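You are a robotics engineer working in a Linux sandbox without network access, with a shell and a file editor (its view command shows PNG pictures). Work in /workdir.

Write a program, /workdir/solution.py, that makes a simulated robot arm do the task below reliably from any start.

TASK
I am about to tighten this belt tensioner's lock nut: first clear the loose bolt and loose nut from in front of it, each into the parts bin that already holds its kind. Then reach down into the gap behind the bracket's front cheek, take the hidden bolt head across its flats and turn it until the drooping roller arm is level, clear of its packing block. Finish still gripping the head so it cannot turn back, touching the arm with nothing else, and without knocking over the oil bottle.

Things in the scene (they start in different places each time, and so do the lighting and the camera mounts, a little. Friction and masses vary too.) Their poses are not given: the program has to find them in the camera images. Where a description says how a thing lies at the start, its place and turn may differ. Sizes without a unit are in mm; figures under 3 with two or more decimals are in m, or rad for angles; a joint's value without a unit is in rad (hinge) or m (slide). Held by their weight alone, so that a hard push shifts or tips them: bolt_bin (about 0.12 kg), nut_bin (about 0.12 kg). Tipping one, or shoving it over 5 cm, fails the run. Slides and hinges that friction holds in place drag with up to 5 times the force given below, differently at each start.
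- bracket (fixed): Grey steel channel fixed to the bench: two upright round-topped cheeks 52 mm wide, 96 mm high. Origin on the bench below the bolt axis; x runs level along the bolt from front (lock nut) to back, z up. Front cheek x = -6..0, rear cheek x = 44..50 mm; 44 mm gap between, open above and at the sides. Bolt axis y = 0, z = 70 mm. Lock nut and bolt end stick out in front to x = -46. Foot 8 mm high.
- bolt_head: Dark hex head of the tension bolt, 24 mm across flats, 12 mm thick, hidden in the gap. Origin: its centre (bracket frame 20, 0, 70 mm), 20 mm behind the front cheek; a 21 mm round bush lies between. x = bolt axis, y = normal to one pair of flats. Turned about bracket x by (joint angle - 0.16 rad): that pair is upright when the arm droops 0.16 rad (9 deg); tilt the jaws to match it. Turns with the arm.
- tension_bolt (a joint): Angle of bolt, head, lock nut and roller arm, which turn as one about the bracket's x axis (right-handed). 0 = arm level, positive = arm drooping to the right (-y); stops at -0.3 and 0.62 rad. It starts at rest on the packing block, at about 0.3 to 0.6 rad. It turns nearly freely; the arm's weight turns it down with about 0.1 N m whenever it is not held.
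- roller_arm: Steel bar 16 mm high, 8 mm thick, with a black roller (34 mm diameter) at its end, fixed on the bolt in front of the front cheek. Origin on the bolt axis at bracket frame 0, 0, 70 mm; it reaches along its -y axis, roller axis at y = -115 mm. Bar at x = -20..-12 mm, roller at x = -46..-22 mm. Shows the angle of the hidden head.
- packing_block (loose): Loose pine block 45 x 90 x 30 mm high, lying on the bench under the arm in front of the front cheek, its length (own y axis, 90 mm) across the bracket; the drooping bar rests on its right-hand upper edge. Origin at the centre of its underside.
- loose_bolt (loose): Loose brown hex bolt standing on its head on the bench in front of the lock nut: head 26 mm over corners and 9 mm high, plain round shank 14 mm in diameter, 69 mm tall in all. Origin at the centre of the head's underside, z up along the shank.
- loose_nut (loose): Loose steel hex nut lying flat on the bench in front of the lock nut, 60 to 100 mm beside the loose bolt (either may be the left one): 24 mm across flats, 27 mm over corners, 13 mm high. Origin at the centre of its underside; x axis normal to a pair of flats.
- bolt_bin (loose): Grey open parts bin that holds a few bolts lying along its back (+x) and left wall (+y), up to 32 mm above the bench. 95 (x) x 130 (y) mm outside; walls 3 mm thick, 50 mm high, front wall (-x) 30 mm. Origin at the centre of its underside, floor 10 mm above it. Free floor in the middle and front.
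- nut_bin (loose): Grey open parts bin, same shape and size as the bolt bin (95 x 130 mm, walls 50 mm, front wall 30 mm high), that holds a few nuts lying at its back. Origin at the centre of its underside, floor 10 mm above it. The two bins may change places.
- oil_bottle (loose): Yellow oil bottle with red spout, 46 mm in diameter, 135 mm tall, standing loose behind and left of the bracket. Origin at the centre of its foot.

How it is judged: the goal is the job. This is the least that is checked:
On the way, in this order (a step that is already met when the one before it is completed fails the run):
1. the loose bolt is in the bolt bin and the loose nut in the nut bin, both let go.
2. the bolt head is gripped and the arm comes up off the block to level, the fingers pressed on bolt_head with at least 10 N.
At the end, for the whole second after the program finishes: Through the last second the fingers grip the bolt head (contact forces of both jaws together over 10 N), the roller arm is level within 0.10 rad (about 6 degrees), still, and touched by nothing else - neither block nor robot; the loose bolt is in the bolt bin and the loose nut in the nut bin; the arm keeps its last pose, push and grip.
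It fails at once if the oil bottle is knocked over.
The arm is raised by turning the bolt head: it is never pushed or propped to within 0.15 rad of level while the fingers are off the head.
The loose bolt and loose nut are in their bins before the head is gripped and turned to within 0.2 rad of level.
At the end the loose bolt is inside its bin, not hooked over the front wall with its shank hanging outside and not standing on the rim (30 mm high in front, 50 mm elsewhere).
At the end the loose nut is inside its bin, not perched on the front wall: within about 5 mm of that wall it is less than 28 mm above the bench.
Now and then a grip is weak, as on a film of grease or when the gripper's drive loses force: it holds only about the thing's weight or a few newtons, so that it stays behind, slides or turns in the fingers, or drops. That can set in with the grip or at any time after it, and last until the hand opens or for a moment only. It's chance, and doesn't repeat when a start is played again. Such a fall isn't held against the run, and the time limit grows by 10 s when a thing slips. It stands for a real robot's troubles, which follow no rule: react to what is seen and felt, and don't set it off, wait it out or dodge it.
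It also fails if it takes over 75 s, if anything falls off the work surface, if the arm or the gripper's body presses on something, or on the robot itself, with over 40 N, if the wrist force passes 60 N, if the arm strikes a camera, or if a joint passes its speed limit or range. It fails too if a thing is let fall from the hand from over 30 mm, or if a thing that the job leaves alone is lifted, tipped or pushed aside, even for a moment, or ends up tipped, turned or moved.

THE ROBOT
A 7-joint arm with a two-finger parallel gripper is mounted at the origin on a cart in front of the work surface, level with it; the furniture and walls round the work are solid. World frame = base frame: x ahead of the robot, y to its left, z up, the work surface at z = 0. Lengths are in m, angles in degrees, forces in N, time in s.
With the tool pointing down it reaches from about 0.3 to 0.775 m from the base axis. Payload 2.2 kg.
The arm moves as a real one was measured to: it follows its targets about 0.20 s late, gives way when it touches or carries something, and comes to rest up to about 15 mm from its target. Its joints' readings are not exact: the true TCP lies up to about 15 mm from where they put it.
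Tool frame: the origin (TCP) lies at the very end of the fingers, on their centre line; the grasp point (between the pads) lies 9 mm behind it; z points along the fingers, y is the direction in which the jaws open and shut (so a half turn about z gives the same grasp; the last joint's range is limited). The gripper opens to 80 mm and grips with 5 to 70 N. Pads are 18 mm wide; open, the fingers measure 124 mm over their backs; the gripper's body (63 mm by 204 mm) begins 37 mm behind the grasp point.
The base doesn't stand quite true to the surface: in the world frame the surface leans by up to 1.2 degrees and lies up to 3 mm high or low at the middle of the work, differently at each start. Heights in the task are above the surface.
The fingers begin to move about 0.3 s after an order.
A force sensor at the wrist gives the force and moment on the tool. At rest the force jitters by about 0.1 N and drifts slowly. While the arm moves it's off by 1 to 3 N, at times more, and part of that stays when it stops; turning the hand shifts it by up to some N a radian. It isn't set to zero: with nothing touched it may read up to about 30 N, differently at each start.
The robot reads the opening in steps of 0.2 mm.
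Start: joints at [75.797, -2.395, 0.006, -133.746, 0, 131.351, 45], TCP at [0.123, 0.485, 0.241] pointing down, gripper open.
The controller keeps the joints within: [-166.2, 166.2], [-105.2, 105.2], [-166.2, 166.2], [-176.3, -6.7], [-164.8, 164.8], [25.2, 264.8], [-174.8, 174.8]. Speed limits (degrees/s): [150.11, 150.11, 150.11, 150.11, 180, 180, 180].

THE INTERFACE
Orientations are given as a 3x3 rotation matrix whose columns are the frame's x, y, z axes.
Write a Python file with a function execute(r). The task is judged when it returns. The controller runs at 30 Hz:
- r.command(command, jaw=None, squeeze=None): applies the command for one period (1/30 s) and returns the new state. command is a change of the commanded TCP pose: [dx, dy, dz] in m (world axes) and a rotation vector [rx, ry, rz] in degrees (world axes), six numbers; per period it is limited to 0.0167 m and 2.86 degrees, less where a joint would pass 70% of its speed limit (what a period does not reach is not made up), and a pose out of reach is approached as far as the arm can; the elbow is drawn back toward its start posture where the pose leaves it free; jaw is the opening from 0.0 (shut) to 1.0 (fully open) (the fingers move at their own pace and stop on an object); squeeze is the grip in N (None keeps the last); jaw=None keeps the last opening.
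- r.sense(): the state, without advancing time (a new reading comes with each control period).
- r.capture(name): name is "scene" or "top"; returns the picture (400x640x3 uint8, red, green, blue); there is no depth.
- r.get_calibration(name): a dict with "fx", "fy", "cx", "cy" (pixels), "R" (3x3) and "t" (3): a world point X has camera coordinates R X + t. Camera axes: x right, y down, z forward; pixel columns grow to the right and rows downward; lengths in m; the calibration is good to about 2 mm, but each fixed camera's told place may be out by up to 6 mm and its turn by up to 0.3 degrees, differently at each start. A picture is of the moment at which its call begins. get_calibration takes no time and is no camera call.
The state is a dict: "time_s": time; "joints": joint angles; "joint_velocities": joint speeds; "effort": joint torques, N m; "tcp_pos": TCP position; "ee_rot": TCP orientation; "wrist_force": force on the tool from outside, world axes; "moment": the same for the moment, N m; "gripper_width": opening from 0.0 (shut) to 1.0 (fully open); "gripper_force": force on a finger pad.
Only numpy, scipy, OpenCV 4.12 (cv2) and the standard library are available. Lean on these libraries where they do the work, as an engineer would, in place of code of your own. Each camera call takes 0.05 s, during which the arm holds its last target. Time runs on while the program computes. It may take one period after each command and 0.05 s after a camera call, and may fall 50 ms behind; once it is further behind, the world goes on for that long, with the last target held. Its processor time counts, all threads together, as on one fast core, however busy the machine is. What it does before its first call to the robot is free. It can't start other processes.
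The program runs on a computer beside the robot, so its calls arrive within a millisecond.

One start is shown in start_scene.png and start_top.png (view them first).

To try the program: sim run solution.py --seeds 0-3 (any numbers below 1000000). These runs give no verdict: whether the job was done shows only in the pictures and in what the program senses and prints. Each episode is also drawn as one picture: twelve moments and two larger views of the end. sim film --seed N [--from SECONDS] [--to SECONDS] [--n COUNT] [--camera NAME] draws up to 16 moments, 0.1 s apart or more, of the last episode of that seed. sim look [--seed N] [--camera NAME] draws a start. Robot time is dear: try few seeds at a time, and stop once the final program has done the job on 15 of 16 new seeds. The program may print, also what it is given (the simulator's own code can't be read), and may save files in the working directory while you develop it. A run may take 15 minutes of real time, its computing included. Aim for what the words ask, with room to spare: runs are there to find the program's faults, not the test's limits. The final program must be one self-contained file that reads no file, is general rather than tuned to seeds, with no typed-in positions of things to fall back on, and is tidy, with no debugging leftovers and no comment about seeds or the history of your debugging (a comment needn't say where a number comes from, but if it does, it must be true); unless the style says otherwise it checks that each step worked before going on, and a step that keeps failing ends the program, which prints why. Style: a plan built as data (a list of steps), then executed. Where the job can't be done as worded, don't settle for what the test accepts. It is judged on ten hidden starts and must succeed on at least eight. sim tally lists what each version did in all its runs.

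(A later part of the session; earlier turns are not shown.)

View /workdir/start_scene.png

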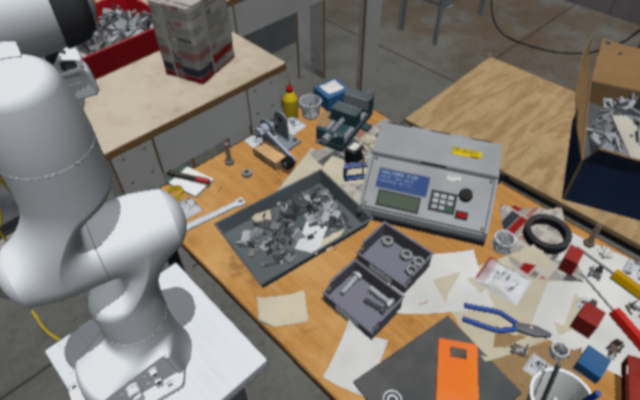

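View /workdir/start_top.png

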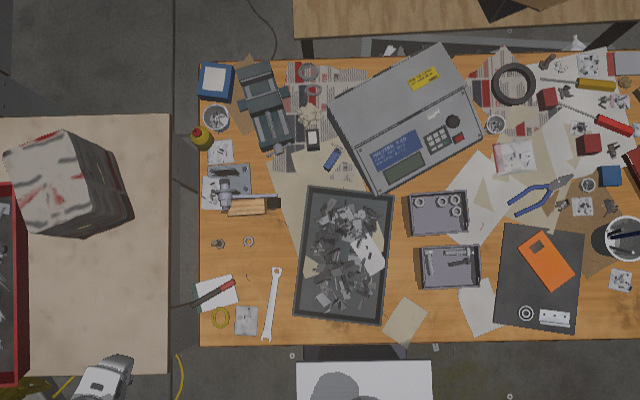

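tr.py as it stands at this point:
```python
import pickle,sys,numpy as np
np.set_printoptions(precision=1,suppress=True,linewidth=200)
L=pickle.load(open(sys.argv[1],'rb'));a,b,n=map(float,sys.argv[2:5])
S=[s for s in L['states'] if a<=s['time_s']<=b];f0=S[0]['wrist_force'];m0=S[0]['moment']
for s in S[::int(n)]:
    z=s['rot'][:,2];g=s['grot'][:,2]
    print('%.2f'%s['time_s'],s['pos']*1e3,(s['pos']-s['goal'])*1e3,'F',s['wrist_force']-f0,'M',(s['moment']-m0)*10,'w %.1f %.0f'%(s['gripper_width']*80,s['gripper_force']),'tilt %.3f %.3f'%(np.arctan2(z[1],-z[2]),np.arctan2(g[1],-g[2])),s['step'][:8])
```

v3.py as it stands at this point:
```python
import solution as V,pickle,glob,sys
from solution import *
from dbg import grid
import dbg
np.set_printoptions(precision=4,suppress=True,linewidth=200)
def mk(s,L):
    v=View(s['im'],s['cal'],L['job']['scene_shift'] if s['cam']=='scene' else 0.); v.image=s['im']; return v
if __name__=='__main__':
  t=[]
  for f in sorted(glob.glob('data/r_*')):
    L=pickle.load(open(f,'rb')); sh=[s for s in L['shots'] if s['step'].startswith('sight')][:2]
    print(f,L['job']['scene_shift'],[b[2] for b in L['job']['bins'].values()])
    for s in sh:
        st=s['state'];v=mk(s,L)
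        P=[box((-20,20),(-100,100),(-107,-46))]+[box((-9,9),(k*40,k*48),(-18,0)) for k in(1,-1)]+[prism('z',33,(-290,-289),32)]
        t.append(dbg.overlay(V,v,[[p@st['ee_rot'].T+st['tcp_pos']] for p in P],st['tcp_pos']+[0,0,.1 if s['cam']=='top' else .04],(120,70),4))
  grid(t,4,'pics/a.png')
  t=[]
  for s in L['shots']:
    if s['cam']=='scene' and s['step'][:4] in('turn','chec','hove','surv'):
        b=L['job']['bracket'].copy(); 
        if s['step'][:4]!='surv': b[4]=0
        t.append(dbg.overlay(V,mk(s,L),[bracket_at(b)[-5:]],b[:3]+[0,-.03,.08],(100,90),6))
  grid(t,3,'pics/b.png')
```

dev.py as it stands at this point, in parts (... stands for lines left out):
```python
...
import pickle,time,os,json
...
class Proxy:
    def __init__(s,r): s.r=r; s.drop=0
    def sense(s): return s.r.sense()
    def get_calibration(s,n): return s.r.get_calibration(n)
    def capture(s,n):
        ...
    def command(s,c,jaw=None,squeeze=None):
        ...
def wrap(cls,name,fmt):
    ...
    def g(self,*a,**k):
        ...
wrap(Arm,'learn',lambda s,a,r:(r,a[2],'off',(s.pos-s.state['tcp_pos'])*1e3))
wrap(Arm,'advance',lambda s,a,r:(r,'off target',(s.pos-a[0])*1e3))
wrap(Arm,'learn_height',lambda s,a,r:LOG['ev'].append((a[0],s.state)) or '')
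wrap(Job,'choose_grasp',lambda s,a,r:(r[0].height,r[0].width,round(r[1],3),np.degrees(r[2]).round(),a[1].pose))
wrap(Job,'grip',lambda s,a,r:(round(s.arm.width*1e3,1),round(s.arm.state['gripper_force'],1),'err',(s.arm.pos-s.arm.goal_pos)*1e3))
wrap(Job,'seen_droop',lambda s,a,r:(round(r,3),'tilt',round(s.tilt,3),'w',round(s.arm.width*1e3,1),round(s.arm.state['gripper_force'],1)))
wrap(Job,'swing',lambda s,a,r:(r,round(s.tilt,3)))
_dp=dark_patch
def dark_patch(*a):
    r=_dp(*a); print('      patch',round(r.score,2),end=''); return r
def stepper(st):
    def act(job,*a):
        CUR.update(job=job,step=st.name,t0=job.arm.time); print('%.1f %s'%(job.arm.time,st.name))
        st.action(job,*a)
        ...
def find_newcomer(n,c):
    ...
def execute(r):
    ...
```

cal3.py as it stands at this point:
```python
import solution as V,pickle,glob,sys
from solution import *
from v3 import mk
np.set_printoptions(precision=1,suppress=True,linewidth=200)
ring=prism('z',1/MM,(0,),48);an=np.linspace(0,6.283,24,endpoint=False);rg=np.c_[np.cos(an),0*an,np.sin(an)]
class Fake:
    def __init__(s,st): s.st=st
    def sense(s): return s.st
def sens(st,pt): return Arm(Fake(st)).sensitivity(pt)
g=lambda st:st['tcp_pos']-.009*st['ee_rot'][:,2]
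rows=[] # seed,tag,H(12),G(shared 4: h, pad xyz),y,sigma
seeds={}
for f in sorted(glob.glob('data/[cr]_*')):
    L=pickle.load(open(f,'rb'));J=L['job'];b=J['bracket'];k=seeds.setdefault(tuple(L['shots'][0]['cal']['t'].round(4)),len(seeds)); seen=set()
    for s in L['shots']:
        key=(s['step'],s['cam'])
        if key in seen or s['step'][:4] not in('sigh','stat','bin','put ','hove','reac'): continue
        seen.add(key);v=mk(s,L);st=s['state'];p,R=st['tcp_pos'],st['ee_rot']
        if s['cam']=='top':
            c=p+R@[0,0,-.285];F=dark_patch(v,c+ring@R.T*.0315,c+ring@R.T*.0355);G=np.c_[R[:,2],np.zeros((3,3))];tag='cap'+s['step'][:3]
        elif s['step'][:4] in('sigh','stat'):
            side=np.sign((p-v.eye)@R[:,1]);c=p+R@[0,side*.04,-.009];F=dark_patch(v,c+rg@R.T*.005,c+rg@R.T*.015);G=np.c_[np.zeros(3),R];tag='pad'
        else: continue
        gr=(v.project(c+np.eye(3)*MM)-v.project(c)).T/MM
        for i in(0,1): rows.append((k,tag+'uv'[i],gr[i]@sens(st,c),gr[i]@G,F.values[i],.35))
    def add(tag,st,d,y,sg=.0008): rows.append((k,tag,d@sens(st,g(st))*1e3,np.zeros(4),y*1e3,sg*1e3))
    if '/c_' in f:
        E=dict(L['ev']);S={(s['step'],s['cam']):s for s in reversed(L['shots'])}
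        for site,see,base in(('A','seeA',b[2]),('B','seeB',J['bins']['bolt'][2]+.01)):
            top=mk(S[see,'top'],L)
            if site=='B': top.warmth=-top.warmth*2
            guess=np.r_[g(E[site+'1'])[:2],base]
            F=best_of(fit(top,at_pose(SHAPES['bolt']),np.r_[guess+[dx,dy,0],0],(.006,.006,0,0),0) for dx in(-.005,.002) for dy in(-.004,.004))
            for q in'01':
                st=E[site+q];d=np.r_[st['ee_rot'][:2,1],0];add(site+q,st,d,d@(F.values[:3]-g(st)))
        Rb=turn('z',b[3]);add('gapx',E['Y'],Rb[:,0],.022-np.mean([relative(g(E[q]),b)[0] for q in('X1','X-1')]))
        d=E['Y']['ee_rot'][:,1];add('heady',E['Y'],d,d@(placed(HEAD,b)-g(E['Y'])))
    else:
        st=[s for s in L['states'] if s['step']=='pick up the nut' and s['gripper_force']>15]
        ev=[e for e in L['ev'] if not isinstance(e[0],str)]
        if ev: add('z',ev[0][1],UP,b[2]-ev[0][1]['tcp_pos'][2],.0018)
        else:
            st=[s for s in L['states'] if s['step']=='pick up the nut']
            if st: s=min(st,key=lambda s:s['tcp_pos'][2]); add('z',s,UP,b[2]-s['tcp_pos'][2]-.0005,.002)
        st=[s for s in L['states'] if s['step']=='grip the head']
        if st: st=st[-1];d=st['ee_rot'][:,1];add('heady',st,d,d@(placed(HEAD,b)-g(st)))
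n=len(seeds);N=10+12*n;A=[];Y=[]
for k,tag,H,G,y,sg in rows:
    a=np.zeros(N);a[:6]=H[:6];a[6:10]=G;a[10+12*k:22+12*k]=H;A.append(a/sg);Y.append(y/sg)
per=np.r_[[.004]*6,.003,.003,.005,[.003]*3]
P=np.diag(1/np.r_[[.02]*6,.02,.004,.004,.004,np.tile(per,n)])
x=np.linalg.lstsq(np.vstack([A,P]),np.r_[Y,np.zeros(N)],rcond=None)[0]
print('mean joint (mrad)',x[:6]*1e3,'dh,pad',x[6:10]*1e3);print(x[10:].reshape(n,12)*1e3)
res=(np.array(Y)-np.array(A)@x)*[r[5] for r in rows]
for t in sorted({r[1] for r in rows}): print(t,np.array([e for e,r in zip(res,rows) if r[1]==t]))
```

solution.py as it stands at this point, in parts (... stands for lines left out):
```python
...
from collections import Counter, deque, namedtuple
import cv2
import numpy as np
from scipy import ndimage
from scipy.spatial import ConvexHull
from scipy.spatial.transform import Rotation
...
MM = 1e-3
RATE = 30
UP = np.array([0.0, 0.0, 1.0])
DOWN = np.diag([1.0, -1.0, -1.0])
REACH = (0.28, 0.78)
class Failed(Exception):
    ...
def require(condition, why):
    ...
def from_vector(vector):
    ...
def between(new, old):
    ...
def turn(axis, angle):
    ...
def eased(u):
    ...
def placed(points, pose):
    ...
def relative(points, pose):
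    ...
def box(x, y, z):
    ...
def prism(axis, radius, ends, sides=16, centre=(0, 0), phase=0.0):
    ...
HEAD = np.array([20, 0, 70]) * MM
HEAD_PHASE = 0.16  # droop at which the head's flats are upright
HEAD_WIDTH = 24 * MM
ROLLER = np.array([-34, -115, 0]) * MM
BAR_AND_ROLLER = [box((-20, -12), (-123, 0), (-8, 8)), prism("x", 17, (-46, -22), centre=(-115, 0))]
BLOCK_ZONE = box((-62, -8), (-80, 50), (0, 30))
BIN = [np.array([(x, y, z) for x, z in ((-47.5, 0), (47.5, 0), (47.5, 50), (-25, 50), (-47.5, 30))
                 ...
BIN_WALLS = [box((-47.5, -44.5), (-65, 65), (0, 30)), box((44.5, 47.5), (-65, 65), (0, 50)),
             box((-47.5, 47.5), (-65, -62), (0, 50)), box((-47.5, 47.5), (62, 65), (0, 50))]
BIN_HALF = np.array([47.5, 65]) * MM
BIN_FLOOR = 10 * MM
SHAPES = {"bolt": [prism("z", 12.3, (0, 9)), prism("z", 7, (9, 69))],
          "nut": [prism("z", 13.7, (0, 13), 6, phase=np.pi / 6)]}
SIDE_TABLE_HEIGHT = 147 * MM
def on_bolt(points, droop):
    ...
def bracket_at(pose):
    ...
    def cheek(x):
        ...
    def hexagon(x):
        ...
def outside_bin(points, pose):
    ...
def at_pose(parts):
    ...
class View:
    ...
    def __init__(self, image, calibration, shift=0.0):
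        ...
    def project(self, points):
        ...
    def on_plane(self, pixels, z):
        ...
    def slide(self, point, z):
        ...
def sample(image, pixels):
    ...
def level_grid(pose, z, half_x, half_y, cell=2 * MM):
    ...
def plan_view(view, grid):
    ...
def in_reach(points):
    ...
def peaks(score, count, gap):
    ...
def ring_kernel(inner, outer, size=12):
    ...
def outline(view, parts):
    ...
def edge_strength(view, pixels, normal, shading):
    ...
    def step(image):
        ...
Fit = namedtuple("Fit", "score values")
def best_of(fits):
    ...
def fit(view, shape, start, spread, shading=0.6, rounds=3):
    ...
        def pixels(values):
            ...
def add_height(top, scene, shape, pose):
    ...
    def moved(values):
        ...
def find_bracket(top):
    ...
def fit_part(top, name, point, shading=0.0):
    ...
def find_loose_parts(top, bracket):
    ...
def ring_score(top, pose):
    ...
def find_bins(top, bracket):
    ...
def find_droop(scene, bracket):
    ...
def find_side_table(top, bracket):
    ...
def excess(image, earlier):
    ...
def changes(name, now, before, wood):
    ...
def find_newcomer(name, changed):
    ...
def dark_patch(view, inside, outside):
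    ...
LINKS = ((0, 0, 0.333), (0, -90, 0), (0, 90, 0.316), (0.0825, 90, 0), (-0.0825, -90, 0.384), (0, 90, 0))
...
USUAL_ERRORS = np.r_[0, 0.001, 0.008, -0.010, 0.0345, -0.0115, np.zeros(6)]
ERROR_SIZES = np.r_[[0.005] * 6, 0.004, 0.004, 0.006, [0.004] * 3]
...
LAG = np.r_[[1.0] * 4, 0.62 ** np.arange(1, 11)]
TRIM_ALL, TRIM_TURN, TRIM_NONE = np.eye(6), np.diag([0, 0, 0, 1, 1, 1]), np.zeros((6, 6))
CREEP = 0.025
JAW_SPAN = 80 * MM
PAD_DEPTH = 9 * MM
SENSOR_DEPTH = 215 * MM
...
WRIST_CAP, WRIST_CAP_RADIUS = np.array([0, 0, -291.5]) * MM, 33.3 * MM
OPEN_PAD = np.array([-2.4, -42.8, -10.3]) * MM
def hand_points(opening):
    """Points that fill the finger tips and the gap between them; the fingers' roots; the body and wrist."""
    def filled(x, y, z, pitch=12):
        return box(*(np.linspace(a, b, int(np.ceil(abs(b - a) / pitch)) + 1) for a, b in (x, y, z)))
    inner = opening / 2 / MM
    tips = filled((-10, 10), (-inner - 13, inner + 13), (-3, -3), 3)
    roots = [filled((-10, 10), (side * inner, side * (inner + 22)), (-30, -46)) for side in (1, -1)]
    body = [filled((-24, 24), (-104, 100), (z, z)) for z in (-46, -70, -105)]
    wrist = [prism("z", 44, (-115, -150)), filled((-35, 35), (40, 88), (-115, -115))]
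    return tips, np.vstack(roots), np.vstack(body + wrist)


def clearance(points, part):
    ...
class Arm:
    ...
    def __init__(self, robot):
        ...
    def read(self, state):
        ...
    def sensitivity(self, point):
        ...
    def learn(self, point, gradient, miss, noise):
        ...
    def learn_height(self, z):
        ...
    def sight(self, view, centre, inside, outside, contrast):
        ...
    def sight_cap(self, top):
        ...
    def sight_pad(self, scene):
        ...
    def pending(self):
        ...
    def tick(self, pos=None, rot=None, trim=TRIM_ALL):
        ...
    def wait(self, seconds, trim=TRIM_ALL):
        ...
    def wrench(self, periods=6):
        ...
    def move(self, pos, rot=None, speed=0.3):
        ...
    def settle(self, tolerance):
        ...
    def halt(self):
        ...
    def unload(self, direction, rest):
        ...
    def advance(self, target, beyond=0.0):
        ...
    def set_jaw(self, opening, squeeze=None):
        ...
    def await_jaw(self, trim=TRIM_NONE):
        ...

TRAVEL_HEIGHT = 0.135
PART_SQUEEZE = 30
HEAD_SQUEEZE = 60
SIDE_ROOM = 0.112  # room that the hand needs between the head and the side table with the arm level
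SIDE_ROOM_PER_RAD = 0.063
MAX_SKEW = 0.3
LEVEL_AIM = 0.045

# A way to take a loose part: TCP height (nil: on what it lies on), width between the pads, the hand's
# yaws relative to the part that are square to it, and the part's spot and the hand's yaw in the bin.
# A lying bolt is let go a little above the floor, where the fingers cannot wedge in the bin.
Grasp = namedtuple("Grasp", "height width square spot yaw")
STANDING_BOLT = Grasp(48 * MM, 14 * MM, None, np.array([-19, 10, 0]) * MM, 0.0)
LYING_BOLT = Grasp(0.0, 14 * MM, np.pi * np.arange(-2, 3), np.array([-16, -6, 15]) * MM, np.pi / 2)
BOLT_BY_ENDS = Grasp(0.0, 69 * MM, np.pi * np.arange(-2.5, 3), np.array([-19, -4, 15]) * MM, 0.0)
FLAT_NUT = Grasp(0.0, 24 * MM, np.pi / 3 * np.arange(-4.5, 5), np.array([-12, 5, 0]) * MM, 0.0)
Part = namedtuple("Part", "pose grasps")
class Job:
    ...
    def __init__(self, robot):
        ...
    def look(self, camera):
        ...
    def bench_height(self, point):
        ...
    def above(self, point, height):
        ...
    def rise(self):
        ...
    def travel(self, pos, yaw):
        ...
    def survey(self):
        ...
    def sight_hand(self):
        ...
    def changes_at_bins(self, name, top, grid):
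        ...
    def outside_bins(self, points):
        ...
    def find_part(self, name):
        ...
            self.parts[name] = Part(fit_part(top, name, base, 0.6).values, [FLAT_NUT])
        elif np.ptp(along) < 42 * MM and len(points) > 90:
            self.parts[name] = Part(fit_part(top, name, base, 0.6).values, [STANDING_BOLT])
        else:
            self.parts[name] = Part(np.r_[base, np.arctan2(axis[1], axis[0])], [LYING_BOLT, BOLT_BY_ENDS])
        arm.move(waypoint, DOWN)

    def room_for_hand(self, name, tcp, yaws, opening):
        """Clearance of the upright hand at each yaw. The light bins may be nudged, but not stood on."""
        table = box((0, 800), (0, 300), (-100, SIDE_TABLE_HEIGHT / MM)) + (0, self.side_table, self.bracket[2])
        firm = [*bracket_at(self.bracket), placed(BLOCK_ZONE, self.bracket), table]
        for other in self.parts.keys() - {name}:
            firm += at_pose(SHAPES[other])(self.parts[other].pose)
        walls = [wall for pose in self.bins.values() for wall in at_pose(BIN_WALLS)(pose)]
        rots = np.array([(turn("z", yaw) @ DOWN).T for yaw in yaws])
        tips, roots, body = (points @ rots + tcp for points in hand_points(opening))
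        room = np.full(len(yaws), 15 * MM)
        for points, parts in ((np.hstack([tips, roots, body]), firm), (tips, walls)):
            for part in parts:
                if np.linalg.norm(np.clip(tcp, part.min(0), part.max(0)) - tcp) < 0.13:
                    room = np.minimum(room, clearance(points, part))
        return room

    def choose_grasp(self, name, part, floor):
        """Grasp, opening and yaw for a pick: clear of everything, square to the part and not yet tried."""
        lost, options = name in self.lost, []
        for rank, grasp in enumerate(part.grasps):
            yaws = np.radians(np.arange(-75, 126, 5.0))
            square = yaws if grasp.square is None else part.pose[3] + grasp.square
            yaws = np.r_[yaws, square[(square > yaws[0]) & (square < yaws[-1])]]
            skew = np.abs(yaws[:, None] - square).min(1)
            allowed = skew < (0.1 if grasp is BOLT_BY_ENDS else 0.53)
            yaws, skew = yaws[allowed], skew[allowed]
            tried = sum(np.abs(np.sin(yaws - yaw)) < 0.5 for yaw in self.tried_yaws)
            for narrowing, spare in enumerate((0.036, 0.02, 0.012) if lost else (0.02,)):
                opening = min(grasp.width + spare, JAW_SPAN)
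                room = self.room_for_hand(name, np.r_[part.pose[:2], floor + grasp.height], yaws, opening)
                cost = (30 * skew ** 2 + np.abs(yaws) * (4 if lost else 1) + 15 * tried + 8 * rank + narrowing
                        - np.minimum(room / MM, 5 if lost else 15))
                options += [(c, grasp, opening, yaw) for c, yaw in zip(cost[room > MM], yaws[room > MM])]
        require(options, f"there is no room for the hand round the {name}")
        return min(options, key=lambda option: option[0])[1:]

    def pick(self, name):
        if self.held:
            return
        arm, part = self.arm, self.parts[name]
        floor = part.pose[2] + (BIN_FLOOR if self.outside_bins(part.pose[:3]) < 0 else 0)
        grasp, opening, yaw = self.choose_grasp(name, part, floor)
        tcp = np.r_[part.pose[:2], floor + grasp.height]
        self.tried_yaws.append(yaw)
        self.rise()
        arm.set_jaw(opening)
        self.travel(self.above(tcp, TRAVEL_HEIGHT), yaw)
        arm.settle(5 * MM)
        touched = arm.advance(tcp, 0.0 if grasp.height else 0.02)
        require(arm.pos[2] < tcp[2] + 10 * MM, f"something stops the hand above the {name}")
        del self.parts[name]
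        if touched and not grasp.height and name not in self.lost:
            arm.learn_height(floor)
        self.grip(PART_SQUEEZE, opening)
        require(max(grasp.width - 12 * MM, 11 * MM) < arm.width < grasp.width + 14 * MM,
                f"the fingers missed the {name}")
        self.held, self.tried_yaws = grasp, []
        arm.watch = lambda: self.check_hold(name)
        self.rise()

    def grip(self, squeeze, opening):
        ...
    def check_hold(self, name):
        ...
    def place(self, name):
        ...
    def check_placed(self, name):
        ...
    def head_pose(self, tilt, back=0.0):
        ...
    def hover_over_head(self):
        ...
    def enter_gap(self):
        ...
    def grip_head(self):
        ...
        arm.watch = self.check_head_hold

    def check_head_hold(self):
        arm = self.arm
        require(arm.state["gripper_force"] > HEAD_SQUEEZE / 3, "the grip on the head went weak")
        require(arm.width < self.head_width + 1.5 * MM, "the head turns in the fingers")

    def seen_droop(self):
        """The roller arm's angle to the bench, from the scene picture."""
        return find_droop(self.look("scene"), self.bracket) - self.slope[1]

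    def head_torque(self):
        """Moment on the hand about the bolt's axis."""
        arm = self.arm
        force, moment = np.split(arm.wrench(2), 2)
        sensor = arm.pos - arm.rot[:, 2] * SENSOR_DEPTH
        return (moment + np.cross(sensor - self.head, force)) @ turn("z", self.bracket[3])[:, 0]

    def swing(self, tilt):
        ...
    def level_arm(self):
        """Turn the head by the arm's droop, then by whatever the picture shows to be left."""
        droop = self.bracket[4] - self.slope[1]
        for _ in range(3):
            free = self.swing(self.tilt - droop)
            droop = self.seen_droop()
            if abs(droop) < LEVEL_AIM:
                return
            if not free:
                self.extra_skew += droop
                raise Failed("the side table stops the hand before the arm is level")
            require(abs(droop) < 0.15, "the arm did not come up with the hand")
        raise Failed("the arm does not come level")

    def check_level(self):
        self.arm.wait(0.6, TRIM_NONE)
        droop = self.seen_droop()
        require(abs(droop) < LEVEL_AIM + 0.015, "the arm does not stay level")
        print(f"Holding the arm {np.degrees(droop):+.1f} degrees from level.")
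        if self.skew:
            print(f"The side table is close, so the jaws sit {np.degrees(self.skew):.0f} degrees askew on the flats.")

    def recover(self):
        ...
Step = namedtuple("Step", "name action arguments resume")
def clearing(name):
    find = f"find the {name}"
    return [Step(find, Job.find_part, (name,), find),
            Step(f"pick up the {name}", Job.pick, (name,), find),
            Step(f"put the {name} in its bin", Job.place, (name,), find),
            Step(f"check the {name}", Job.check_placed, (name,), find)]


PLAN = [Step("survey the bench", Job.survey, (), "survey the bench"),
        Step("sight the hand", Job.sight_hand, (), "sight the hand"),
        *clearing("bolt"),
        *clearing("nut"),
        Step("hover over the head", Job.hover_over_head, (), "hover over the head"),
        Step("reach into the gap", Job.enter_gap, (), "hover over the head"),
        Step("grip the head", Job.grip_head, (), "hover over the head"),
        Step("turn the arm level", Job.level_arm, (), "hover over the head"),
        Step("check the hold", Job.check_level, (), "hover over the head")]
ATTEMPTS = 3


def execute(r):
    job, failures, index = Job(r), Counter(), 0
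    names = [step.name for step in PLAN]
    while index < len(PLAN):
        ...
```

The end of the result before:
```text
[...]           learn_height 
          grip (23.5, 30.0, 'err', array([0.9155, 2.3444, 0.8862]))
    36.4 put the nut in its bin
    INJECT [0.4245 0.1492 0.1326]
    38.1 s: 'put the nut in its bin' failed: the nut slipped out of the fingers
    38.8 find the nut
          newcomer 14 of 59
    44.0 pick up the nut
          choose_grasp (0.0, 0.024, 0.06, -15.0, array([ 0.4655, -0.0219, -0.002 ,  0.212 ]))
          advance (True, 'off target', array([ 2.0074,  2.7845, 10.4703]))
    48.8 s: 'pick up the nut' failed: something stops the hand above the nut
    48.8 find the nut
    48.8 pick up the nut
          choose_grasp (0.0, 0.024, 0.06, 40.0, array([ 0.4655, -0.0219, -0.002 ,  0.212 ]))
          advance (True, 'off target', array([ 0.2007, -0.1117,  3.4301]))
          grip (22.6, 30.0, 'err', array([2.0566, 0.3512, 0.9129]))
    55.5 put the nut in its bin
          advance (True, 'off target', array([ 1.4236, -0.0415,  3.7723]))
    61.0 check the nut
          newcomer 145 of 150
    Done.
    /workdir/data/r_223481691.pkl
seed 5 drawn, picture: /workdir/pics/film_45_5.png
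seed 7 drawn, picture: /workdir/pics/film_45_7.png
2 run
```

```bash
cd /workdir; python3 - <<'E'
s=open('solution.py').read()
def rep(a,b,n=1):
    global s
    assert s.count(a)>=1,a
    s=s.replace(a,b)
def span(a,b,new):
    global s
    i=s.index(a); j=s.index(b,i); s=s[:i]+new+s[j:]
span("    def room_for_hand","    def choose_grasp",'''    def room_for_hand(self, name, tips, rest):
        """Clearance of each placing of the hand. The light bins may be nudged, but not stood on."""
        table = box((0, 800), (0, 300), (-100, SIDE_TABLE_HEIGHT / MM)) + (0, self.side_table, self.bracket[2])
        firm = [*bracket_at(self.bracket), placed(BLOCK_ZONE, self.bracket), table]
        for other in self.parts.keys() - {name}:
            firm += at_pose(SHAPES[other])(self.parts[other].pose)
        walls = [wall for pose in self.bins.values() for wall in at_pose(BIN_WALLS)(pose)]
        centre, room = tips[0].mean(0), np.full(len(tips), 15 * MM)
        for points, parts in ((np.hstack([tips, rest]), firm), (tips, walls)):
            for part in parts:
                if np.linalg.norm(np.clip(centre, part.min(0), part.max(0)) - centre) < 0.13:
                    room = np.minimum(room, clearance(points, part))
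        return room

''')
span("    def choose_grasp","    def pick(self",'''    def choose_grasp(self, name, part, floor):
        """Grasp, opening and yaw for a pick: clear of everything, square to the part and not yet tried.

        A part that was lost lies among things of unknown shape, so there the finger tips also keep
        to bare wood where they can.
        """
        lost, options = name in self.lost, []
        for rank, grasp in enumerate(part.grasps):
            yaws = np.radians(np.arange(-75, 126, 5.0))
            square = yaws if grasp.square is None else part.pose[3] + grasp.square
            yaws = np.r_[yaws, square[(square > yaws[0]) & (square < yaws[-1])]]
            skew = np.abs(yaws[:, None] - square).min(1)
            allowed = skew < (0.1 if grasp is BOLT_BY_ENDS else 0.53)
            yaws, skew = yaws[allowed], skew[allowed]
            rots = np.array([(turn("z", yaw) @ DOWN).T for yaw in yaws])
            tried = sum(np.abs(np.sin(yaws - yaw)) < 0.4 for yaw in self.tried_yaws)
            tcp = np.r_[part.pose[:2], floor + grasp.height]
            for narrowing, spare in enumerate((0.036, 0.02, 0.012) if lost else (0.02,)):
                opening = min(grasp.width + spare, JAW_SPAN)
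                tips, rest = (points @ rots + tcp for points in hand_points(opening))
                room = self.room_for_hand(name, tips, rest)
                cost = 30 * skew ** 2 + np.abs(yaws) + 15 * tried + 8 * rank + narrowing - room / MM
                if lost:
                    clutter = (plan_view(self.first_picture, tips + 0.02 * UP)[0] < 0.7 * self.wood).mean(1)
                    cost += 100 * clutter + 3 * np.abs(yaws) + np.maximum(room / MM - 5, 0)
                options += [(c, grasp, opening, yaw) for c, yaw in zip(cost[room > MM], yaws[room > MM])]
        require(options, f"there is no room for the hand round the {name}")
        return min(options, key=lambda option: option[0])[1:]

''')
rep("the fingers' roots; the body and wrist.","and the rest of the hand.")
rep("gap between them; and the rest","gap between them, and the rest")
rep("return tips, np.vstack(roots), np.vstack(body + wrist)","return tips, np.vstack(roots + body + wrist)")
span("    def seen_droop","    def head_torque",'''    def measure_droop(self):
        """The roller arm's angle to the bench, as seen; averaged with the hand's tilt while the two agree."""
        seen = find_droop(self.look("scene"), self.bracket)
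        fingers = turn("z", -self.bracket[3]) @ self.arm.rot[:, 2]
        felt = np.arctan2(fingers[1], -fingers[2]) + HEAD_PHASE - self.skew
        return ((seen + felt) / 2 if abs(seen - felt) < 0.06 else seen) - self.slope[1]

''')
rep("seen_droop","measure_droop")
rep("LEVEL_AIM = 0.045","LEVEL_AIM = 0.04")
rep("LEVEL_AIM + 0.015","LEVEL_AIM + 0.025")
rep("ATTEMPTS = 3","ATTEMPTS = 4")
open('solution.py','w').write(s)
s=open('dev.py').read()
s=s.replace("seen_droop","measure_droop").replace("_dp=dark_patch","_fd=find_droop\ndef find_droop(*a):\n    r=_fd(*a); print('      seen',round(r-CUR['job'].slope[1],3),end=''); return r\n_dp=dark_patch")
open('dev.py','w').write(s)
E
echo '{}' > opt.json; sim run dev.py --seeds 18,19 | grep -v patch
```

```text
seed 18: ran (45.72 s, 0.38 s of it while the program computed)
  peaks (forces smoothed over 0.04 s; joint_speed as a share of its limit): {'wrist_N': 9.62, 'joint_speed': 0.61}
  printed:
    0.0 survey the bench
       bracket [ 0.5298  0.3281 -0.0004  0.0153  0.4697] gap 0.0972 slope [0.0014 0.0111]
    0.0 sight the hand
    3.3 find the bolt
    3.3 pick up the bolt
          choose_grasp (0.048, 0.014, 0.034, 100.0, array([ 0.3961,  0.3616, -0.0004,  0.    ]))
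          advance (False, 'off target', array([ 0.3635, -0.2462, -1.0581]))
          grip (13.2, 30.0, 'err', array([0.618 , 0.3924, 0.0643]))
    9.3 put the bolt in its bin
          advance (True, 'off target', array([ 1.7044, -1.232 ,  1.0058]))
    16.2 check the bolt
          newcomer 127 of 127
    18.6 find the nut
    18.6 pick up the nut
          choose_grasp (0.0, 0.024, 0.044, -5.0, array([ 0.4138,  0.2908, -0.0004, -0.6121]))
          advance (True, 'off target', array([ 0.2384,  0.0306, -0.9042]))
          learn (True, array([0.0009]), 'off', array([-8.6321,  2.8944, -7.006 ]))
          learn_height 
          grip (23.5, 30.0, 'err', array([1.5232, 1.2618, 0.9098]))
    23.9 put the nut in its bin
          advance (True, 'off target', array([ 1.1605, -0.5732,  3.2701]))
    30.3 check the nut
          newcomer 100 of 100
    32.6 hover over the head
    36.4 reach into the gap
          advance (False, 'off target', array([ 0.0731,  0.5404, -0.9449]))
    38.6 grip the head
          grip (24.9, 60.0, 'err', array([ 1.2462,  2.0636, -0.0136]))
       head shift [ 1.2911  2.5731 -0.9771] skew 0.23502800558982645
    39.3 turn the arm level
          swing (True, 0.086)
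          seen -0.026      measure_droop (-0.013, 'tilt', 0.086, 'w', 24.9, 60.1)
    42.4 check the hold
          seen -0.041      measure_droop (-0.021, 'tilt', 0.086, 'w', 24.9, 60.1)
    Holding the arm -1.2 degrees from level.
    The side table is close, so the jaws sit 13 degrees askew on the flats.
    Done.
          seen -0.041      measure_droop (-0.022, 'tilt', 0.086, 'w', 24.9, 60.1)
    AFTER -0.02189381380693973
    /workdir/data/r_223625292.pkl
seed 19: ran (56.36 s, 0.47 s of it while the program computed)
  peaks (forces smoothed over 0.04 s; joint_speed as a share of its limit): {'wrist_N': 11.86, 'joint_speed': 0.53}
  printed:
    0.0 survey the bench
       bracket [ 0.5419  0.3159 -0.01   -0.0633  0.4845] gap 0.1153 slope [0.0017 0.0102]
    0.0 sight the hand
    3.5 find the bolt
    3.5 pick up the bolt
          choose_grasp (0.048, 0.014, 0.034, 95.0, array([ 0.4285,  0.3675, -0.01  ,  0.    ]))
          advance (False, 'off target', array([ 0.3861, -0.4005, -0.9411]))
          grip (13.2, 30.0, 'err', array([0.6941, 0.4101, 0.1115]))
    9.5 put the bolt in its bin
          advance (True, 'off target', array([ 1.7381, -1.2539,  1.9809]))
    16.1 check the bolt
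          newcomer 121 of 121
    18.4 find the nut
    18.4 pick up the nut
          choose_grasp (0.0, 0.024, 0.044, 4.0, array([ 0.4163,  0.2853, -0.01  , -0.4554]))
          advance (True, 'off target', array([ 0.3959, -0.4803,  5.8425]))
          learn (True, array([-0.0058]), 'off', array([ -6.543 ,   3.6794, -13.5322]))
          learn_height 
          grip (23.2, 30.0, 'err', array([1.253 , 1.9971, 0.992 ]))
    23.8 put the nut in its bin
          advance (True, 'off target', array([ 1.1635, -0.7056,  7.3694]))
    30.2 check the nut
          newcomer 128 of 130
    32.6 hover over the head
    36.2 reach into the gap
          advance (False, 'off target', array([ 0.0945,  0.5136, -1.4443]))
    38.5 grip the head
          grip (23.0, 60.0, 'err', array([ 1.6482, -2.0842, -1.7218]))
       head shift [ 1.7511 -1.5611 -3.1627] skew 0.0
    39.2 turn the arm level
          swing (True, 0.09)
          swing (False, 0.09)
          seen 0.26      measure_droop (0.243, 'tilt', 0.09, 'w', 23.0, 60.0)
    41.5 s: 'turn the arm level' failed: the side table stops the hand before the arm is level
          seen 0.27      measure_droop (0.248, 'tilt', 0.09, 'w', 23.0, 60.0)
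          swing (True, 0.296)
          swing (True, 0.325)
    45.4 hover over the head
    46.9 reach into the gap
          advance (False, 'off target', array([ 0.0964,  0.663 , -0.841 ]))
    49.2 grip the head
          grip (24.1, 57.9, 'err', array([ 0.8219, -0.6157, -0.2943]))
       head shift [ 0.9173  0.0465 -1.1359] skew 0.24313247319682815
    49.9 turn the arm level
          swing (True, 0.093)
          seen 0.025      measure_droop (0.012, 'tilt', 0.093, 'w', 24.1, 57.8)
    53.0 check the hold
          seen 0.025      measure_droop (0.01, 'tilt', 0.093, 'w', 24.1, 57.8)
    Holding the arm +0.6 degrees from level.
    The side table is close, so the jaws sit 14 degrees askew on the flats.
    Done.
          seen 0.025      measure_droop (0.009, 'tilt', 0.093, 'w', 24.1, 57.8)
    AFTER 0.00857347181247422
    /workdir/data/r_223665769.pkl
seed 18 drawn, picture: /workdir/pics/film_47_18.png
seed 19 drawn, picture: /workdir/pics/film_47_19.png
2 run
```

```bash
cd /workdir; python3 tr.py data/r_223665769.pkl 38.4 41.4 3; python3 tr.py data/r_223665769.pkl 49.4 52.8 5; python3 - <<'E'
import pickle,solution as V,dbg
from solution import *
from v3 import mk
t=[]
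for f in('223665769','223625292'):
    L=pickle.load(open('data/r_%s.pkl'%f,'rb'));b=L['job']['bracket'].copy()
    sh=[s for s in L['shots'] if s['cam']=='scene']
    for s in (sh[0],sh[2],sh[-1]):
        c=b.copy(); c[4]=b[4] if s is sh[0] else 0
        t.append(dbg.overlay(V,mk(s,L),[bracket_at(c)[-5:]] ,b[:3]+[0,-.01,.08],(100,90),6))
dbg.grid(t,3,'pics/a.png')
E
```

View /workdir/pics/a.png

```text
38.42 [562.  317.6  50.9] [-0.1 -0.8  2.2] F [0. 0. 0.] M [0. 0. 0.] w 46.1 0 tilt 0.323 0.323 reach in
38.52 [562.1 318.   50. ] [0. 0. 0.] F [ 0.1 -0.   0.2] M [-0. -0.  0.] w 46.1 0 tilt 0.324 0.323 grip the
38.62 [562.5 318.1  49.9] [ 0.3  0.1 -0.1] F [ 0.3 -0.6  0.2] M [-0.  0.  0.] w 46.1 0 tilt 0.324 0.323 grip the
38.73 [562.8 318.2  49.9] [ 0.7  0.2 -0.1] F [-0.1 -0.3 -0.1] M [-0.   0.1  0. ] w 46.1 0 tilt 0.324 0.323 grip the
38.83 [563.  318.2  49.8] [ 0.9  0.2 -0.2] F [-0.1 -0.5  0.1] M [-0. -0.  0.] w 44.8 0 tilt 0.324 0.323 grip the
38.92 [563.1 318.3  49.7] [ 1.   0.3 -0.3] F [-0.1 -0.5  0.2] M [-0.  -0.1  0. ] w 36.8 0 tilt 0.325 0.323 grip the
39.02 [563.1 318.4  49.5] [ 1.   0.3 -0.5] F [-4.9 -8.2  1.3] M [-14.5  10.7   2.5] w 27.2 4 tilt 0.325 0.323 grip the
39.12 [563.8 315.9  48.3] [ 1.7 -2.1 -1.7] F [-4.  -4.   3.4] M [-4.5  9.   2.5] w 23.0 60 tilt 0.323 0.323 grip the
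39.23 [563.8 315.9  48.3] [-0. -0. -0.] F [-4.2 -4.2  4.2] M [-5.2  8.5  2.5] w 23.0 60 tilt 0.323 0.323 turn the
39.33 [563.8 316.   48.3] [-0.   0.1  0. ] F [-4.6 -4.4  5.1] M [-4.8  8.9  2.5] w 23.0 60 tilt 0.324 0.314 turn the
39.42 [563.8 315.9  48.3] [0.  0.2 0.1] F [-4.5 -4.1  5.4] M [-3.1  9.5  2.2] w 23.0 60 tilt 0.323 0.296 turn the
39.52 [563.8 315.9  48.2] [0.  0.4 0.1] F [-4.9 -4.2  5.9] M [-1.2 10.8  0.7] w 23.0 60 tilt 0.318 0.269 turn the
39.62 [563.8 315.7  48.2] [0.1 0.5 0.1] F [-4.4 -4.   5.6] M [-1.4  9.2 -0.7] w 23.0 60 tilt 0.308 0.239 turn the
39.73 [563.8 315.4  48.1] [0.  0.4 0. ] F [-3.9 -4.3  5.4] M [-2.3  8.4 -0.3] w 23.0 60 tilt 0.291 0.209 turn the
39.83 [563.7 314.9  47.9] [ 0.   0.2 -0.1] F [-3.4 -4.6  5.4] M [-3.1  8.  -0.9] w 23.0 60 tilt 0.266 0.179 turn the
39.92 [563.7 314.3  47.7] [-0.  -0.1 -0.2] F [-3.  -4.9  5.1] M [-3.5  7.7 -1.4] w 23.0 60 tilt 0.234 0.149 turn the
40.02 [563.6 313.7  47.6] [-0.1 -0.5 -0.3] F [-3.4 -4.9  4.4] M [-3.7  7.3 -1.8] w 23.0 60 tilt 0.201 0.119 turn the
40.12 [563.6 313.1  47.5] [-0.1 -0.8 -0.4] F [-1.7 -4.1  2.8] M [-2.8  4.6 -2.4] w 23.0 60 tilt 0.168 0.089 turn the
40.23 [563.5 312.4  47.5] [-0.1 -1.2 -0.4] F [ 0.  -3.4 -0.4] M [-1.2 -0.3 -3.3] w 23.0 60 tilt 0.135 0.059 turn the
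40.33 [563.5 311.8  47.4] [-0.1 -1.7 -0.5] F [ 0.4 -3.6 -0.2] M [-0.9 -0.6 -3.4] w 23.0 60 tilt 0.103 0.041 turn the
40.42 [563.5 311.2  47.3] [-0.1 -2.3 -0.5] F [-0.1 -4.  -0.1] M [-3.4  0.2 -3.3] w 23.0 60 tilt 0.072 0.048 turn the
40.52 [563.5 310.8  47.3] [-0.1 -2.7 -0.5] F [-0.3 -4.2  0.6] M [-2.7  1.1 -3. ] w 23.0 60 tilt 0.054 0.056 turn the
40.62 [563.6 310.8  47.3] [-0.1 -2.9 -0.5] F [-1.  -3.7  0.5] M [-0.4  2.3 -3.1] w 23.0 60 tilt 0.050 0.064 turn the
40.73 [563.6 310.7  47.3] [-0.1 -3.  -0.5] F [-0.8 -3.7  0.6] M [-1.   2.  -3.1] w 23.0 60 tilt 0.050 0.072 turn the
40.83 [563.6 310.7  47.3] [-0.1 -3.1 -0.5] F [-0.8 -3.7  0.4] M [-0.8  2.1 -3.1] w 23.0 60 tilt 0.050 0.080 turn the
40.92 [563.6 310.7  47.3] [-0.1 -3.2 -0.6] F [-1.1 -2.9  0.6] M [ 0.7  2.7 -3. ] w 23.0 60 tilt 0.050 0.088 turn the
41.02 [563.6 310.7  47.3] [-0.1 -3.2 -0.5] F [-1.  -3.1 -0.3] M [-0.3  2.1 -2.4] w 23.0 60 tilt 0.050 0.089 turn the
41.12 [563.6 310.8  47.3] [-0.1 -3.1 -0.5] F [-2.4 -3.3  0.1] M [-1.3  4.2 -0.6] w 23.0 60 tilt 0.054 0.089 turn the
41.23 [563.6 310.9  47.4] [-0.1 -3.  -0.5] F [-3.2 -3.8  0.2] M [-2.1  6.  -0.1] w 23.0 60 tilt 0.059 0.089 turn the
41.33 [563.6 311.   47.3] [-0.1 -2.9 -0.6] F [-5.3 -5.   3.9] M [-3.9 10.5  0.1] w 23.0 60 tilt 0.066 0.089 turn the
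49.41 [562.7 320.2  51.5] [ 0.4  0.1 -0.1] F [0. 0. 0.] M [0. 0. 0.] w 46.1 0 tilt 0.570 0.567 grip the
49.58 [563.  320.2  51.7] [0.7 0.1 0.1] F [-0.2 -0.  -0.2] M [0.  0.  0.1] w 44.8 0 tilt 0.570 0.567 grip the
49.74 [563.  320.2  51.7] [0.8 0.1 0.2] F [-0.4  0.1 -0.2] M [0.  0.1 0. ] w 30.4 0 tilt 0.571 0.567 grip the
49.91 [563.1 319.5  51.3] [ 0.8 -0.6 -0.3] F [-4.  -3.2  5.1] M [0.8 7.6 3.8] w 24.1 58 tilt 0.569 0.567 grip the
50.08 [563.1 319.5  51.3] [0.  0.1 0.1] F [-4.4 -3.4  3.9] M [-0.6  7.7  4. ] w 24.1 58 tilt 0.569 0.552 turn the
50.24 [563.1 319.5  51.2] [0.  0.4 0.2] F [-6.9 -3.4  8.1] M [ 4.7 13.7  4.8] w 24.1 57 tilt 0.566 0.512 turn the
50.41 [563.1 319.   50.9] [0.  0.3 0.1] F [-5.5 -4.2  8.6] M [ 4.6 11.9  2.3] w 24.1 57 tilt 0.537 0.462 turn the
50.58 [563.  318.2  50.3] [ 0.  -0.1 -0.3] F [-6.1 -3.6  7.7] M [ 3.  11.4  1.2] w 24.1 57 tilt 0.485 0.412 turn the
50.74 [562.9 317.2  49.8] [-0.  -0.7 -0.6] F [-5.  -3.8  7. ] M [ 2.6 11.1  0.4] w 24.1 57 tilt 0.431 0.362 turn the
50.91 [562.8 316.3  49.4] [-0.1 -1.2 -0.9] F [-5.1 -4.6  6.9] M [ 2.6 11.  -0.1] w 24.1 57 tilt 0.378 0.312 turn the
51.08 [562.8 315.4  49.1] [-0.2 -1.7 -1.1] F [-5.1 -3.4  7.1] M [ 2.6 10.8 -0.7] w 24.1 57 tilt 0.328 0.264 turn the
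51.24 [562.7 314.5  48.8] [-0.2 -2.2 -1.3] F [-4.8 -3.6  6.7] M [ 1.9 10.7 -1.3] w 24.1 57 tilt 0.279 0.225 turn the
51.41 [562.7 313.7  48.6] [-0.2 -2.7 -1.4] F [-5.  -4.5  7. ] M [ 1.8 10.6 -1.7] w 24.1 57 tilt 0.237 0.195 turn the
51.58 [562.6 313.1  48.5] [-0.2 -3.1 -1.5] F [-4.2 -3.6  5.2] M [ 2.5  8.7 -2.4] w 24.1 58 tilt 0.204 0.172 turn the
51.74 [562.7 312.6  48.5] [-0.2 -3.4 -1.5] F [-2.2 -2.6  1.8] M [ 3.8  5.  -3.4] w 24.1 58 tilt 0.179 0.154 turn the
51.91 [562.7 312.3  48.4] [-0.2 -3.7 -1.5] F [-1.8 -1.6  1.1] M [ 4.3  3.8 -3.5] w 24.1 58 tilt 0.160 0.140 turn the
52.08 [562.7 312.   48.4] [-0.2 -3.8 -1.5] F [-2.1 -1.7  1.2] M [ 4.5  3.8 -3.6] w 24.1 58 tilt 0.145 0.127 turn the
52.24 [562.6 311.7  48.4] [-0.2 -4.  -1.5] F [-2.1 -1.4  1.6] M [ 4.6  3.8 -3.6] w 24.1 58 tilt 0.132 0.114 turn the
52.41 [562.6 311.5  48.3] [-0.2 -4.1 -1.6] F [-1.7 -1.6  1.6] M [ 4.7  3.7 -3.7] w 24.1 58 tilt 0.118 0.100 turn the
52.58 [562.6 311.3  48.3] [-0.2 -4.3 -1.6] F [-2.2 -2.1  1.9] M [ 4.5  3.7 -3.8] w 24.1 58 tilt 0.105 0.093 turn the
52.74 [562.6 311.1  48.3] [-0.2 -4.5 -1.6] F [-1.8 -2.2  2.1] M [ 4.3  3.9 -3.7] w 24.1 58 tilt 0.095 0.093 turn the
```

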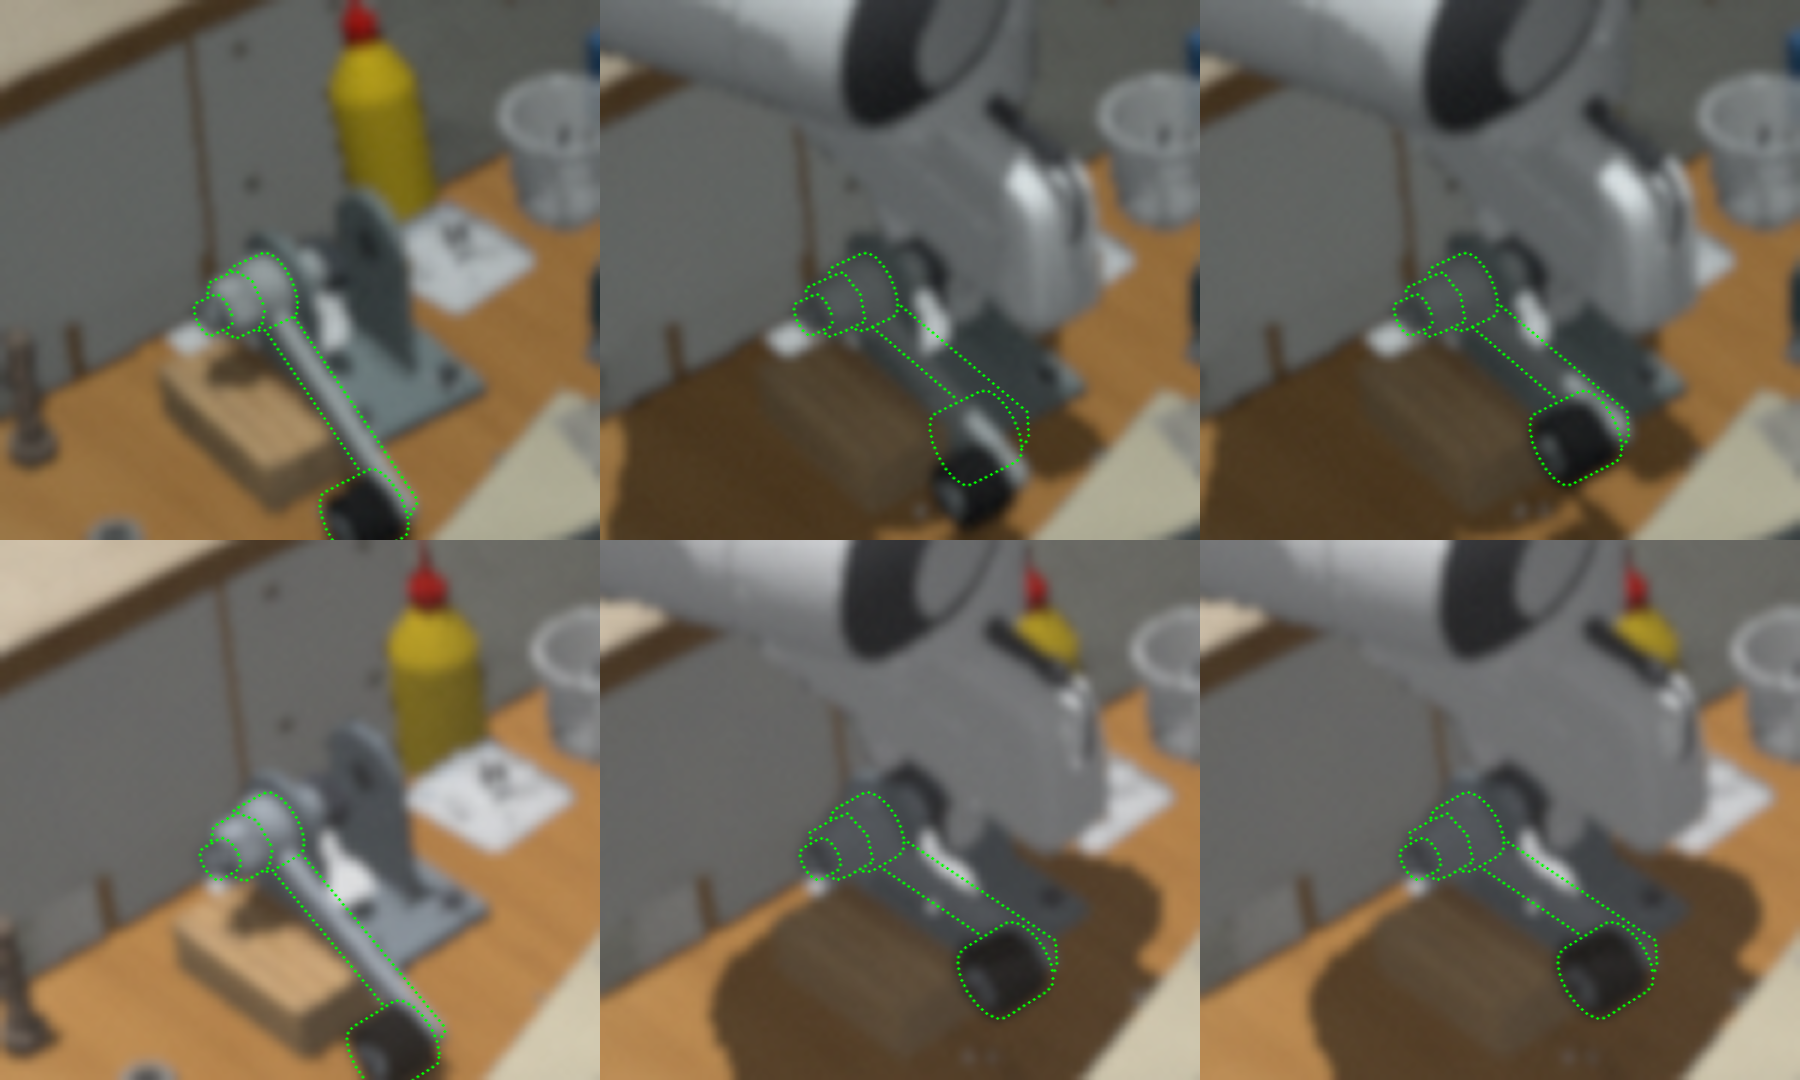

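```bash
cd /workdir; sed -i "s/,F.values\[i\],.35))/,F.values[i],.35 if tag!='pad' else 1.5))/; s/b\[2\]-ev\[0\]\[1\]\['tcp_pos'\]\[2\],.0018)/b[2]-ev[0][1]['tcp_pos'][2],.001)/; s/if st: st=st\[-1\];d=/if st and st[-1]['gripper_force']>20: st=st[-1];d=/" cal3.py; sed -i "s/^for t in sorted({r\[1\] for r in rows}): .*/for t in sorted({r[1] for r in rows}): print(t,np.array([np.mean([e for e,r in zip(res,rows) if r[1]==t and r[0]==k]) for k in sorted({r[0] for r in rows if r[1]==t})]))/" cal3.py; python3 cal3.py
python3 - <<'E'
import pickle,glob,solution as V,dbg
from solution import *
from v3 import mk
t=[];seen=set()
for f in sorted(glob.glob('data/r_222*')+glob.glob('data/r_223*')):
    L=pickle.load(open(f,'rb'));k=tuple(L['shots'][0]['cal']['t'].round(4))
    if k in seen: continue
    seen.add(k);s=[s for s in L['shots'] if s['step'].startswith('sight')][1];v=mk(s,L);c=s['pos']+s['rot']@OPEN_PAD
    ring=prism("z",1/MM,(0,),24)[:,[0,2,1]]@s['rot'].T;F=dark_patch(v,c+ring*.005,c+ring*.015);v.centre=v.centre+F.values
    t.append(dbg.overlay(V,v,[[c+ring*.005],[c+ring*.015]],c,(30,30),10))
dbg.grid(t,5,'pics/a.png')
E
```

View /workdir/pics/a.png

```text
mean joint (mrad) [-4.4  3.3 11.6 -9.7 34.8 -8.2] dh,pad [-6.3 -2.9 -3.2 -1.6]
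[[-0.3  0.3 -1.3  0.3 -1.6 -1.6  0.5 -3.9  3.2 -0.8  0.7  1.9]
 [-0.5 -0.2 -2.3  2.4  1.1 -0.6  3.   1.7  0.7  1.2  1.6 -1.2]
 [-1.3 -1.1 -0.6 -3.7  1.   0.4  0.3  1.2 -0.2  1.1  0.7 -1.3]
 [-1.6 -0.7 -0.1 -6.5 -0.9  3.4 -3.5  2.8  1.7  2.1  0.4 -2.4]
 [ 1.3 -1.9 -0.4 -3.7 -2.   2.2  0.4 -2.2  7.9  0.2  1.5  1.9]
 [ 0.7 -0.5  2.1 -0.4  2.1 -0.2 -2.6  4.8 -0.9  0.8 -0.9 -2.1]
 [-0.7  0.8  0.5  3.5  1.5 -1.5  3.7  0.5  0.6 -0.1  0.5 -0.6]
 [ 1.6  4.   0.8  9.2  2.1 -7.   2.3  3.2 -7.8 -5.5 -0.9 -0.8]
 [-0.2  0.1  1.3 -2.5 -1.1  4.1  2.6  3.6 -2.4  0.9  2.2 -2. ]
 [ 0.6 -0.5  0.3  1.1 -0.7  0.4  0.8 -1.3 -0.6 -0.6 -0.7  1. ]]
A0 [-0.5 -0.7]
A1 [ 1.1 -0.5]
B0 [-0.3 -0.6]
B1 [-0.2 -0.1]
capbinu [0.1 0.1]
capbinv [-0.1  0.1]
caphovu [-0.1 -0.2  0.4  0.1  0.  -0.1 -0.5  0.5]
caphovv [ 0.1 -0.1  0.5  0.3  0.1 -0.1 -0.1 -0.3]
capputu [ 0.1  0.1 -0.1 -0.3 -0.2  0.   0.1  0.2 -0.2  0. ]
capputv [-0.  -0.   0.  -0.  -0.1  0.1  0.   0.   0.  -0. ]
capreau [-0.2 -0.1]
capreav [-0. -0.]
capsigu [ 0.   0.1  0.  -0.   0.1  0.   0.  -0.1  0.1 -0. ]
capsigv [ 0.   0.  -0.  -0.1 -0.1 -0.2 -0.  -0.1  0.   0. ]
capstau [0.  0.1]
capstav [0. 0.]
gapx [ 1.2 -0.3]
heady [-0.8 -0.7 -0.3 -0.6  0.6  0.6  0.7 -0.5]
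padu [ 0.5  0.3 -0.6 -0.3  0.6 -0.2  0.6 -0.2 -0.9  0.5]
padv [ 0.5 -0.1 -0.1 -0.   0.  -0.2  0.  -0.   0.1 -0.2]
z [-0.1 -0.4  0.1  1.8  1.5 -0.3 -0.9 -1.5  0.8 -0.2]
```

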